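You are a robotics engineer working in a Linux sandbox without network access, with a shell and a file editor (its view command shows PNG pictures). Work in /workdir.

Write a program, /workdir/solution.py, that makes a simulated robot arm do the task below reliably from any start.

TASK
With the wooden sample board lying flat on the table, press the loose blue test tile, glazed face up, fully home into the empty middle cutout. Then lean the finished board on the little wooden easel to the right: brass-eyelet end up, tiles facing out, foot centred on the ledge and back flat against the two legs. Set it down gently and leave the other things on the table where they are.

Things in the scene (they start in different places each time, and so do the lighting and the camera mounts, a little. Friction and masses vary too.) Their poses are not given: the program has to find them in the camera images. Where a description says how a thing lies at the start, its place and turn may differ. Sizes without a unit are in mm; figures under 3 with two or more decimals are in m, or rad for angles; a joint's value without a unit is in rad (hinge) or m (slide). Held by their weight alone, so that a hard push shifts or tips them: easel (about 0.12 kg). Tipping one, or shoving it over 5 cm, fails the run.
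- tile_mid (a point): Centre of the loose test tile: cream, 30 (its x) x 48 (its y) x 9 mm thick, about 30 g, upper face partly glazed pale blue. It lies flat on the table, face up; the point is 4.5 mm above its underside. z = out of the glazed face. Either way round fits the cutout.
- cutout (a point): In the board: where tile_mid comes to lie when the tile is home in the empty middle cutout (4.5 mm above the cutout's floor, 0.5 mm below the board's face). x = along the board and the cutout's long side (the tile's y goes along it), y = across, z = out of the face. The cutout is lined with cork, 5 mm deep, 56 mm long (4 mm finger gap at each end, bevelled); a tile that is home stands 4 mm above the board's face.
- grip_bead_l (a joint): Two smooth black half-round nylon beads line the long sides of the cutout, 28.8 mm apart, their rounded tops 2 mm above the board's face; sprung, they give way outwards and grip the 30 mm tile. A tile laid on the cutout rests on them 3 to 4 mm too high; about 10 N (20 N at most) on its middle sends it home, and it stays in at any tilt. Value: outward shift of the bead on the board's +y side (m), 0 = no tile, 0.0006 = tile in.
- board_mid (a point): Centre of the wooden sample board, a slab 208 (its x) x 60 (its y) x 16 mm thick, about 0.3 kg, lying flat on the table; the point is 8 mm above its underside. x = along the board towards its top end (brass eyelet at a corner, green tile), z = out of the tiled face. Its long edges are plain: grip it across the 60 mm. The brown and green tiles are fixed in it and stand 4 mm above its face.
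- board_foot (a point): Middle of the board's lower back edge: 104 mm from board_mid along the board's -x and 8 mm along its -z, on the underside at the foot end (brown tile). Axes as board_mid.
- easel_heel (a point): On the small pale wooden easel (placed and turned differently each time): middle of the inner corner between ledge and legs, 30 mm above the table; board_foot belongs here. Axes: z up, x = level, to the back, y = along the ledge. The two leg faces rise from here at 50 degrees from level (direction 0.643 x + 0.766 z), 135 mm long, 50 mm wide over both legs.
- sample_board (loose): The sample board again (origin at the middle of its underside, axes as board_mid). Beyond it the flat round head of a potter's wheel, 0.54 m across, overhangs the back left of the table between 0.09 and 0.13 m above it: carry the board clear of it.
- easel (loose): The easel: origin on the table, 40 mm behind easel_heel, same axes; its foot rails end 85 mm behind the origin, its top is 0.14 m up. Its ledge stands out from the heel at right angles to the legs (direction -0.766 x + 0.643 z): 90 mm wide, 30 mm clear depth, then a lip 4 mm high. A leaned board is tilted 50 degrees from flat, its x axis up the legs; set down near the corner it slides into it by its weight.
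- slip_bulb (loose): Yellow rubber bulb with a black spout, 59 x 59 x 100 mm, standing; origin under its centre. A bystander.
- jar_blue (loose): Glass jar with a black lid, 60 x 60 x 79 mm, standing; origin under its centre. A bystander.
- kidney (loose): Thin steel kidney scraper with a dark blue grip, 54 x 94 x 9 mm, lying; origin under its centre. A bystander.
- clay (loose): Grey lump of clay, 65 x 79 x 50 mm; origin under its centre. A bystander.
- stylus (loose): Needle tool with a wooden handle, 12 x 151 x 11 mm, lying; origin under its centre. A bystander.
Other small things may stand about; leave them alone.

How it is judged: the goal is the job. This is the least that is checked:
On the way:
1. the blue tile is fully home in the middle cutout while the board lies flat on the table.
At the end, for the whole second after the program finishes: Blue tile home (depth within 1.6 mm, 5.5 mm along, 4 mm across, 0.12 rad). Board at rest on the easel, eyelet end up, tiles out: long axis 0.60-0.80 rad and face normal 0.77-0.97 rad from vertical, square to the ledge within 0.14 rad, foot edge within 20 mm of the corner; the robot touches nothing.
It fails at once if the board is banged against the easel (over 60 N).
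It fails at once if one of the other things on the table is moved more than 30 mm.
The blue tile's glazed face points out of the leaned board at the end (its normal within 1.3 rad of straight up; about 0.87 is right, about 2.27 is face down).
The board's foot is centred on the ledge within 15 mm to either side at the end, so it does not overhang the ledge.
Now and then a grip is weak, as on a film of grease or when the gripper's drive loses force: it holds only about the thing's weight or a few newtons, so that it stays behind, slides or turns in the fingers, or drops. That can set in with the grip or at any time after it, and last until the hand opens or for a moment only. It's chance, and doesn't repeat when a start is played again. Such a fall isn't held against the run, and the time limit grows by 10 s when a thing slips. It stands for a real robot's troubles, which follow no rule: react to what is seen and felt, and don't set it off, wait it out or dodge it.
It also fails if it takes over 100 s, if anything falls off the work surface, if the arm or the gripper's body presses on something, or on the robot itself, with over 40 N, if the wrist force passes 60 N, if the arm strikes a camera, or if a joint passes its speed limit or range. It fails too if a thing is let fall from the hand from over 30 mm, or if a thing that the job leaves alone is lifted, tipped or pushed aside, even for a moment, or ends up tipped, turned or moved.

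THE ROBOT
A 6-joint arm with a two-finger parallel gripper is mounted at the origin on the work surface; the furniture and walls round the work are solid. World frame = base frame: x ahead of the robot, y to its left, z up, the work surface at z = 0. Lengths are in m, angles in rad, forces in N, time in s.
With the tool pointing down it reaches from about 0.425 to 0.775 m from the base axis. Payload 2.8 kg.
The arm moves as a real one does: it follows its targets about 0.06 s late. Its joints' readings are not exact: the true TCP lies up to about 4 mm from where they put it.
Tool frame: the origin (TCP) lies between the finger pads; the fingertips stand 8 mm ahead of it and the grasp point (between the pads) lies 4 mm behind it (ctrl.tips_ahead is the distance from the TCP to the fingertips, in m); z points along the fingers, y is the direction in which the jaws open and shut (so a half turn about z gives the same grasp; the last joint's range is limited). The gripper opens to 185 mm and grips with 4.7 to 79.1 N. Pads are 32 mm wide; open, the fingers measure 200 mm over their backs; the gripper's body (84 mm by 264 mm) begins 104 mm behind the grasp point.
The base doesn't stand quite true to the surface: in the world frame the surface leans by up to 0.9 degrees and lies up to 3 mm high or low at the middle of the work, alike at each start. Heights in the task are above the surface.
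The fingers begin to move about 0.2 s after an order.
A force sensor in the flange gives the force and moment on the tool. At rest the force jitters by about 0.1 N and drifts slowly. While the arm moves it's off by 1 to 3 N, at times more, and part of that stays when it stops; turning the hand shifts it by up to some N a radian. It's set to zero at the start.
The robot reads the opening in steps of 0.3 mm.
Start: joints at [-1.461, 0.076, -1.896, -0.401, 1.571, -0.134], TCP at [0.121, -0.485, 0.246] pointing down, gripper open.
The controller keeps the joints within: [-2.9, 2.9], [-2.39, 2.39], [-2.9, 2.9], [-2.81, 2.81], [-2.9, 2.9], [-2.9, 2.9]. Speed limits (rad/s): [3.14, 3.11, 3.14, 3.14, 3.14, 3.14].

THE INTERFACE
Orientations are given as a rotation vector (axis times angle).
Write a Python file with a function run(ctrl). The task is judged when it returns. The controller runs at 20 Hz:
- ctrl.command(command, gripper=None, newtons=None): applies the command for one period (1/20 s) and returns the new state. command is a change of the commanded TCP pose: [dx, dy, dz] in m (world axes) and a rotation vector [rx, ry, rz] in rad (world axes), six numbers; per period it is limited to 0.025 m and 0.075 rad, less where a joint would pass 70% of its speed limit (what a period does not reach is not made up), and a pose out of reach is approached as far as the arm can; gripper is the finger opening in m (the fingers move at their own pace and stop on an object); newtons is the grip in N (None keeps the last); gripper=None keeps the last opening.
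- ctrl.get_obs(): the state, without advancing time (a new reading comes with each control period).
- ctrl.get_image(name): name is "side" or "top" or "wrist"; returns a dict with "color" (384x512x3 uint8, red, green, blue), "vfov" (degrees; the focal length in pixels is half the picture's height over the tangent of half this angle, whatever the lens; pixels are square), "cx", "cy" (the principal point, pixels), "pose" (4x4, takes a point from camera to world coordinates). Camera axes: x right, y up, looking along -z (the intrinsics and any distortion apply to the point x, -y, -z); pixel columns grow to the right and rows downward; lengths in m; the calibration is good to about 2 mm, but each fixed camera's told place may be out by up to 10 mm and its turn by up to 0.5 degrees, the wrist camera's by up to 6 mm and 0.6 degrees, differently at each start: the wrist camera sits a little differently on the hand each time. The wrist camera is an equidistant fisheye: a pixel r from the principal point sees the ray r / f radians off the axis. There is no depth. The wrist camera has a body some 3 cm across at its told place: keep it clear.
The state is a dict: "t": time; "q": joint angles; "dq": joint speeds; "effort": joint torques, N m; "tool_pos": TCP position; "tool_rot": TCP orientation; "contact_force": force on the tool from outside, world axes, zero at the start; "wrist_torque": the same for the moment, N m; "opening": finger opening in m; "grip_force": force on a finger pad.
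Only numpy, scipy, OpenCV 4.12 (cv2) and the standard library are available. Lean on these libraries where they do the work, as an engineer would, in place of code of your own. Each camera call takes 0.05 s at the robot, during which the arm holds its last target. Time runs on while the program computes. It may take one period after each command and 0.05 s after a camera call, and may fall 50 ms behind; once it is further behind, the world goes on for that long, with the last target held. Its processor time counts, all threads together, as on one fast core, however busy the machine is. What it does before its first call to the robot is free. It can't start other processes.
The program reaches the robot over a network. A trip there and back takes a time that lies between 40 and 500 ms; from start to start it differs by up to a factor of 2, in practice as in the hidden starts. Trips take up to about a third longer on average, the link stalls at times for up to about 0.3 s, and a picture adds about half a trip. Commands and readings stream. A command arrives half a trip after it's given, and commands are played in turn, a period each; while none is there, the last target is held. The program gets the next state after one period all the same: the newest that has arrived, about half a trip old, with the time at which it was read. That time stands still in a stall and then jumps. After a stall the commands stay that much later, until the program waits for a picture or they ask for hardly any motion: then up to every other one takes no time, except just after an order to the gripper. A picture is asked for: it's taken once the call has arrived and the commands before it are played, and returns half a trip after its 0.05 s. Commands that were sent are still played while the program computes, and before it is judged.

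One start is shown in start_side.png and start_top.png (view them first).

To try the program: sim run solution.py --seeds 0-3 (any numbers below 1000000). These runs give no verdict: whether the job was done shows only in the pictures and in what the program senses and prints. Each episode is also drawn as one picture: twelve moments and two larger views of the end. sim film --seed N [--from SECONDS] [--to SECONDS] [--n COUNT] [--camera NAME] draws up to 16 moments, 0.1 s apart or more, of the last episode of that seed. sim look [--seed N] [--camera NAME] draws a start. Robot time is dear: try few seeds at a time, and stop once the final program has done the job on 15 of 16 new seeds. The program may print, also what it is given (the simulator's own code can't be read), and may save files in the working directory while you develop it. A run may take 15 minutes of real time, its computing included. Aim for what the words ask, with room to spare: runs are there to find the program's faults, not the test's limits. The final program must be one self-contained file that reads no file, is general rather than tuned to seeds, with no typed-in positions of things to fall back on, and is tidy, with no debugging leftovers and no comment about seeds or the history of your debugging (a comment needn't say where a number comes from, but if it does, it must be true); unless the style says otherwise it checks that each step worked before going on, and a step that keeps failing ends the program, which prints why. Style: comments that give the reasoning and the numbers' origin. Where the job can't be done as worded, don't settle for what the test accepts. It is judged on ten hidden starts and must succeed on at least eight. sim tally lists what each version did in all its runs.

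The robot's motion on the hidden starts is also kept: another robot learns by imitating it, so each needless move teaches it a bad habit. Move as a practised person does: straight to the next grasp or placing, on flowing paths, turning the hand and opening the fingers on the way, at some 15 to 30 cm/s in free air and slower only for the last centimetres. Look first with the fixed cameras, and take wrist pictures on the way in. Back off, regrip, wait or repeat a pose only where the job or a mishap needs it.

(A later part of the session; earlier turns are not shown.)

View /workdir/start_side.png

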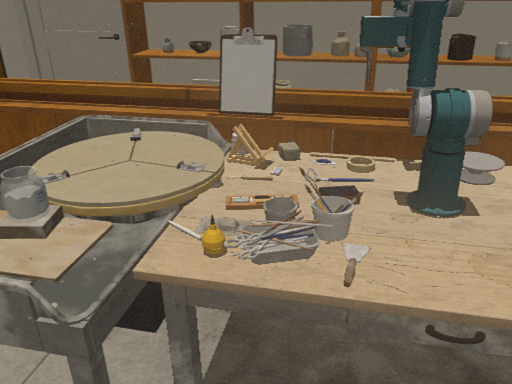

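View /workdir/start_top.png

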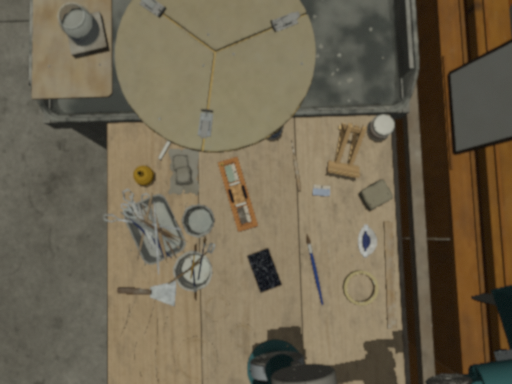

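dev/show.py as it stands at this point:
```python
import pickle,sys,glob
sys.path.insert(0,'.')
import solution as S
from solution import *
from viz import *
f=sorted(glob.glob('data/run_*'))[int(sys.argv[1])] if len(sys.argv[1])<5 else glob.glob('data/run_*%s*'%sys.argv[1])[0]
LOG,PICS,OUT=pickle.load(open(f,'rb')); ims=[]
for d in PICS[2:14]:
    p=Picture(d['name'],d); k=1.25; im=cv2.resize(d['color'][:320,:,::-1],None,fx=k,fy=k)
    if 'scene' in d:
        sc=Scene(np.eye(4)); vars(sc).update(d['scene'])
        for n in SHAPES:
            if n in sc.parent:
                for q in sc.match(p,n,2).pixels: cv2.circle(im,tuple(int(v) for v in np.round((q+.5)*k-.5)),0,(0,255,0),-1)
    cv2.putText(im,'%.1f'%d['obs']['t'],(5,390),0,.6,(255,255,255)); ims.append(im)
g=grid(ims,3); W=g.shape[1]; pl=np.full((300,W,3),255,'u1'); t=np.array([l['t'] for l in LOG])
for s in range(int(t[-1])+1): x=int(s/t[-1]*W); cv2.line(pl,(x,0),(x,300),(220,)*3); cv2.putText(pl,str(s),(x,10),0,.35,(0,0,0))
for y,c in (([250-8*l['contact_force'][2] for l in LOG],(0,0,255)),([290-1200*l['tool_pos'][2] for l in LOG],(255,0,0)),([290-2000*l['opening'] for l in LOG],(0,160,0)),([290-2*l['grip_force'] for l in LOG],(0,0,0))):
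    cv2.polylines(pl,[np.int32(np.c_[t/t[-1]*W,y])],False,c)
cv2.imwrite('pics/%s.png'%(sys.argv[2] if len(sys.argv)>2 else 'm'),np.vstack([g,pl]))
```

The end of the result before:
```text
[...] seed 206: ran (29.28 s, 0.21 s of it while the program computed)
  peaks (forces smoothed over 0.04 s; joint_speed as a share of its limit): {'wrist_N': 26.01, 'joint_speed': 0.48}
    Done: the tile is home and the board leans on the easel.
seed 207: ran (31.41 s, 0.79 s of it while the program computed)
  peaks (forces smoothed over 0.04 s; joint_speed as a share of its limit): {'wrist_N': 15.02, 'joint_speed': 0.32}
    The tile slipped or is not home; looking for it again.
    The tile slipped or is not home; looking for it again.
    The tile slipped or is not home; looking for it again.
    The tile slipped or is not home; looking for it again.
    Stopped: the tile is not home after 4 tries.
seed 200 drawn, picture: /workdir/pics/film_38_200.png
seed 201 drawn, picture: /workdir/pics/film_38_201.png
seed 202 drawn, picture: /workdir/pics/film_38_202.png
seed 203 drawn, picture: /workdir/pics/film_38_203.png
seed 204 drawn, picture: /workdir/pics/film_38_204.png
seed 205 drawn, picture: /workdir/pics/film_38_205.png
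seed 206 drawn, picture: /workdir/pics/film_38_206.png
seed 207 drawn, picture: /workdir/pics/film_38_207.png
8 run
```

```bash
cd /workdir; a=$(sim film --seed 207 --from 6 --to 21 --n 16 --camera wrist | cut -d' ' -f2); cp $a pics/a.png; b=$(sim film --seed 201 --from 6 --to 27 --n 16 --camera wrist| cut -d' ' -f2); cp $b pics/b.png; echo $a $b
```

View /workdir/pics/a.png

View /workdir/pics/b.png

```text
/workdir/pics/part_2_207.png /workdir/pics/part_3_201.png
```

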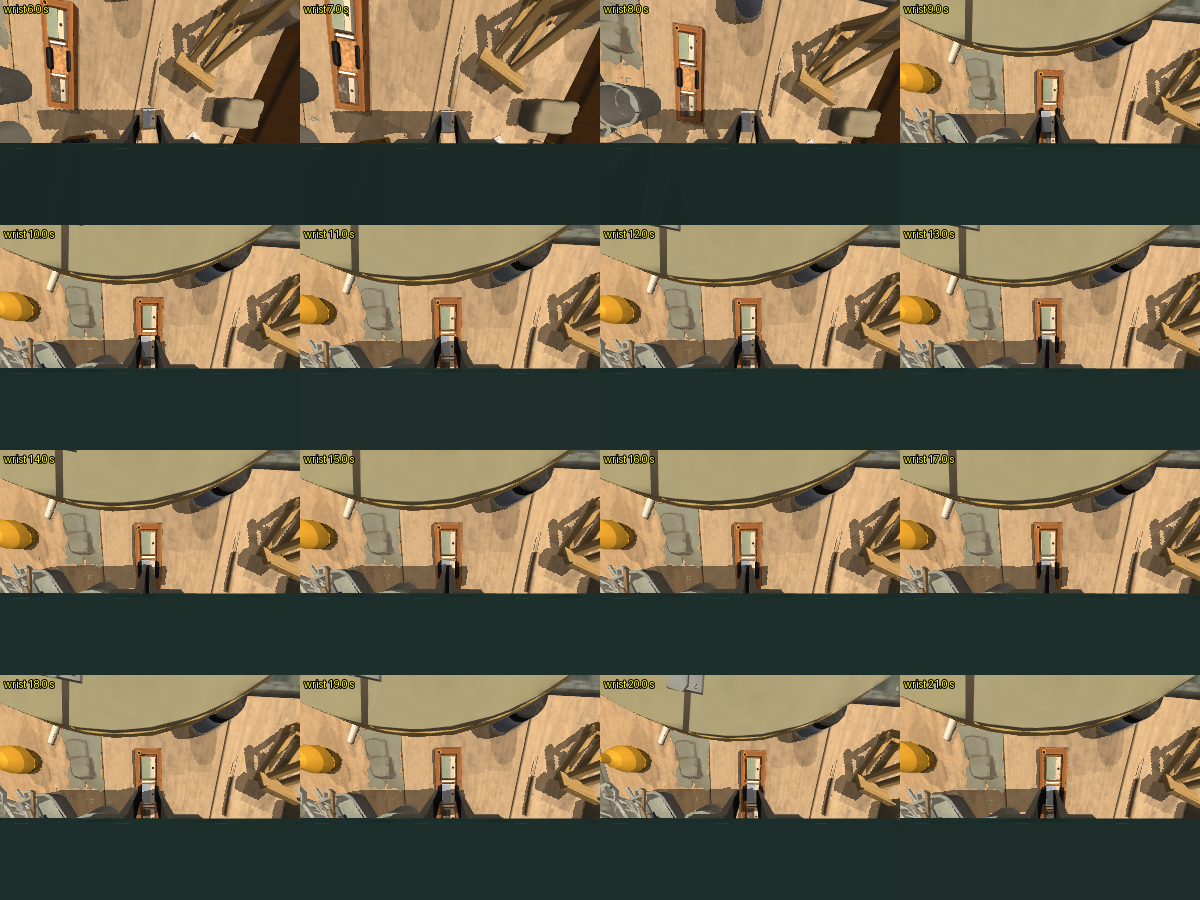

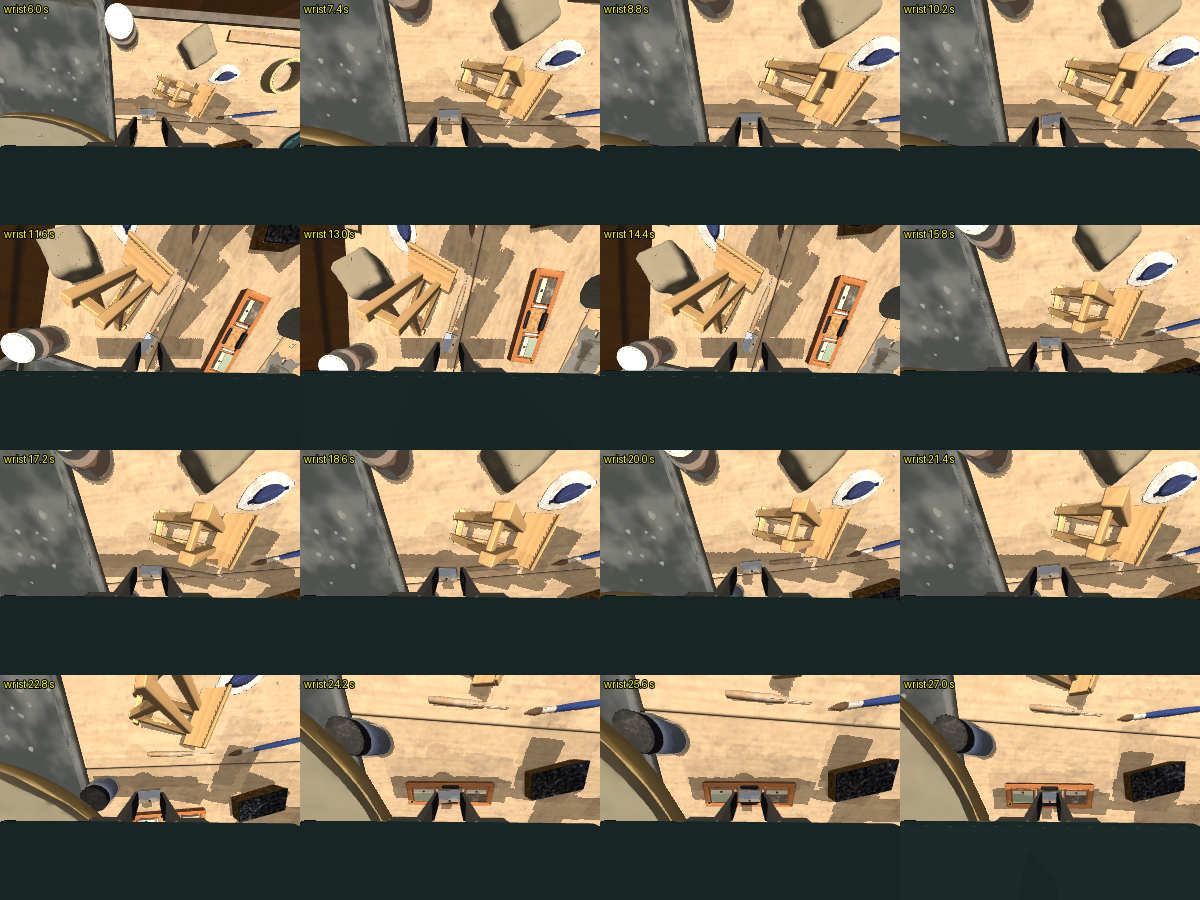

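```bash
cd /workdir; sim run dev/dbg.py --seeds 207; python3 dev/show.py -1 a; sim run dev/dbg.py --seeds 201; python3 dev/show.py -1 b
```

View /workdir/pics/a.png

View /workdir/pics/b.png

```text
seed 207: ran (31.29 s, 0.82 s of it while the program computed)
  peaks (forces smoothed over 0.04 s; joint_speed as a share of its limit): {'wrist_N': 13.63, 'joint_speed': 0.32}
  printed:
      0.8 /workdir/data/run_1799219987601824.pkl
      3.6   track hand True [0.8, 0.8] False
      3.6   track easel True [0.24, 0.99] False
      3.6   find tile True [0.86] [ 401.3 -114.5   -0.     0.    -0.    12.4]
      7.0 pick_tile (0.03, array([-0.2,  0.2, -0.3,  0. ,  0.1,  0. ])) lag 9 tilez 0.1 cam [ 0.9 -5.   1.5 -1.2 -8.4 15.1]
      9.2   track board True [0.63, 1.0] False
      9.2   track easel False [0.2, 0.18] False
      9.2   track tile True [0.82] False
     10.7   release dFz 0.4
     10.7 lay True tile in hand [-0.3 -1.6 11.6] dFz 0.5
     16.6   push False 4.2s sank 9.6 dFz 5.5
     17.1 press False tile [ 2.1  0.3 15.8] yaw -0.012 tips [ 0.5 -0.3 17.2]
    The tile slipped or is not home; looking for it again.
     17.9   release dFz 11.6
     18.4   find tile True [0.81] [   3.9    9.4   13.5   -0.2   -0.8 -179.9]
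     19.4   track easel False [0.33, 0.33] False
     19.4   find easel False [] [ 536.3 -185.7   -0.     0.    -0.   -19.9]
     20.9 pick_tile None lag 9 tilez 14.0 cam [ 1.6 -5.5  1.6  1.5 -6.1 13.5]
    The tile slipped or is not home; looking for it again.
     21.6   release dFz 0.6
     22.1   find tile True [0.88] [  4.    9.8  13.5   4.1  -2.8 179.5]
     23.3   track easel False [0.13, 0.07] False
     23.3   find easel False [] [ 536.3 -185.8   -0.     0.    -0.   -19.9]
     24.7 pick_tile None lag 9 tilez 13.0 cam [ 1.5 -5.5  1.6  1.4 -6.4 13.5]
    The tile slipped or is not home; looking for it again.
     25.4   release dFz 0.7
     26.0   find tile True [0.98] [ 3.3 -0.5 12.4  0.4  1.2 -0.1]
     27.1   track easel False [0.33, 0.33] False
     27.1   find easel False [] [ 536.3 -185.8   -0.     0.    -0.   -19.8]
     28.5 pick_tile None lag 9 tilez 13.0 cam [ 1.4 -5.5  1.5  1.3 -6.8 13.5]
    The tile slipped or is not home; looking for it again.
     29.2   release dFz 0.2
     29.8   find tile True [0.91] [   3.6    9.5   13.7   -1.5    1.2 -179.8]
    Stopped: the tile is not home after 4 tries.
seed 207 drawn, picture: /workdir/pics/film_39_207.png
1 run
seed 201: ran (47.48 s, 0.71 s of it while the program computed)
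  peaks (forces smoothed over 0.04 s; joint_speed as a share of its limit): {'wrist_N': 51.76, 'joint_speed': 0.48}
  printed:
      0.9 /workdir/data/run_1799220035508970.pkl
      4.7   find tile True [0.73, 0.71, 0.72, 0.71] [ 599.6 -106.1   -0.    -0.    -0.  -178.7]
      7.0   track easel True [0.86, 0.86] False
      8.5 pick_tile None lag 9 tilez -3.5 cam [ 2.   0.3  2.4 -0.6  2.4  9.3]
    The tile slipped or is not home; looking for it again.
      9.2   release dFz 22.1
      9.7   find tile True [0.82] [ 597.6 -101.9    0.     0.     0.  -169.4]
     12.5   track tile False [0.15] False
     12.5 pick_tile None lag 10 tilez -4.0 cam [ 2.  -0.1  2.5  1.8  2.4  9.3]
    The tile slipped or is not home; looking for it again.
     13.1   release dFz 0.9
     13.6   find tile True [1.0] [ 593.6 -104.1   -0.     0.     0.   173.3]
     18.6 pick_tile None lag 10 tilez -3.6 cam [ 2.  -0.1  2.5  2.   2.5  9.3]
    The tile slipped or is not home; looking for it again.
     19.3   release dFz 0.2
     19.8   find tile True [0.62, 0.88] [593.9 -96.   -0.   -0.    0.  176.3]
     21.1   track easel True [0.86, 0.86] False
     21.1   track tile True [0.79] False
     22.6 pick_tile (0.048, array([ 0.4, -0. , -0.5, -0. ,  0.1, -0. ])) lag 10 tilez -3.5 cam [ 2.1 -0.1  2.5  1.7  2.8  9.2]
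     26.2   release dFz 0.5
     26.2 lay True tile in hand [ 3.7 -0.2 12.6] dFz 0.5
     27.3   track tile True [0.82] False
     32.4   push True 4.2s sank 6.1 dFz 22.3
     32.9 press True tile [-0.1 -0.8 14.6] yaw 0.012 tips [ 2.6 -0.7 20.8]
     35.8   track board True [0.78, 0.78] False
     37.4 pick_board [   6.1   -0.    13.8 -177.8   -0.    28.2]
     41.1   find board True [1.0] [  7.3  -0.1  14.5 177.5   0.3 -30.1]
     44.0   push True 1.8s sank 4.4 dFz 2.7
     44.7   release dFz 7.0
     46.0   find board True [0.99] [ 526.8 -186.5  109.8   -7.1  -50.   -14.6]
     46.0 leans True [ 0.3 -0.6 -0.2 -0.1 -0.3  0.2]
    Done: the tile is home and the board leans on the easel.
seed 201 drawn, picture: /workdir/pics/film_40_201.png
1 run
```

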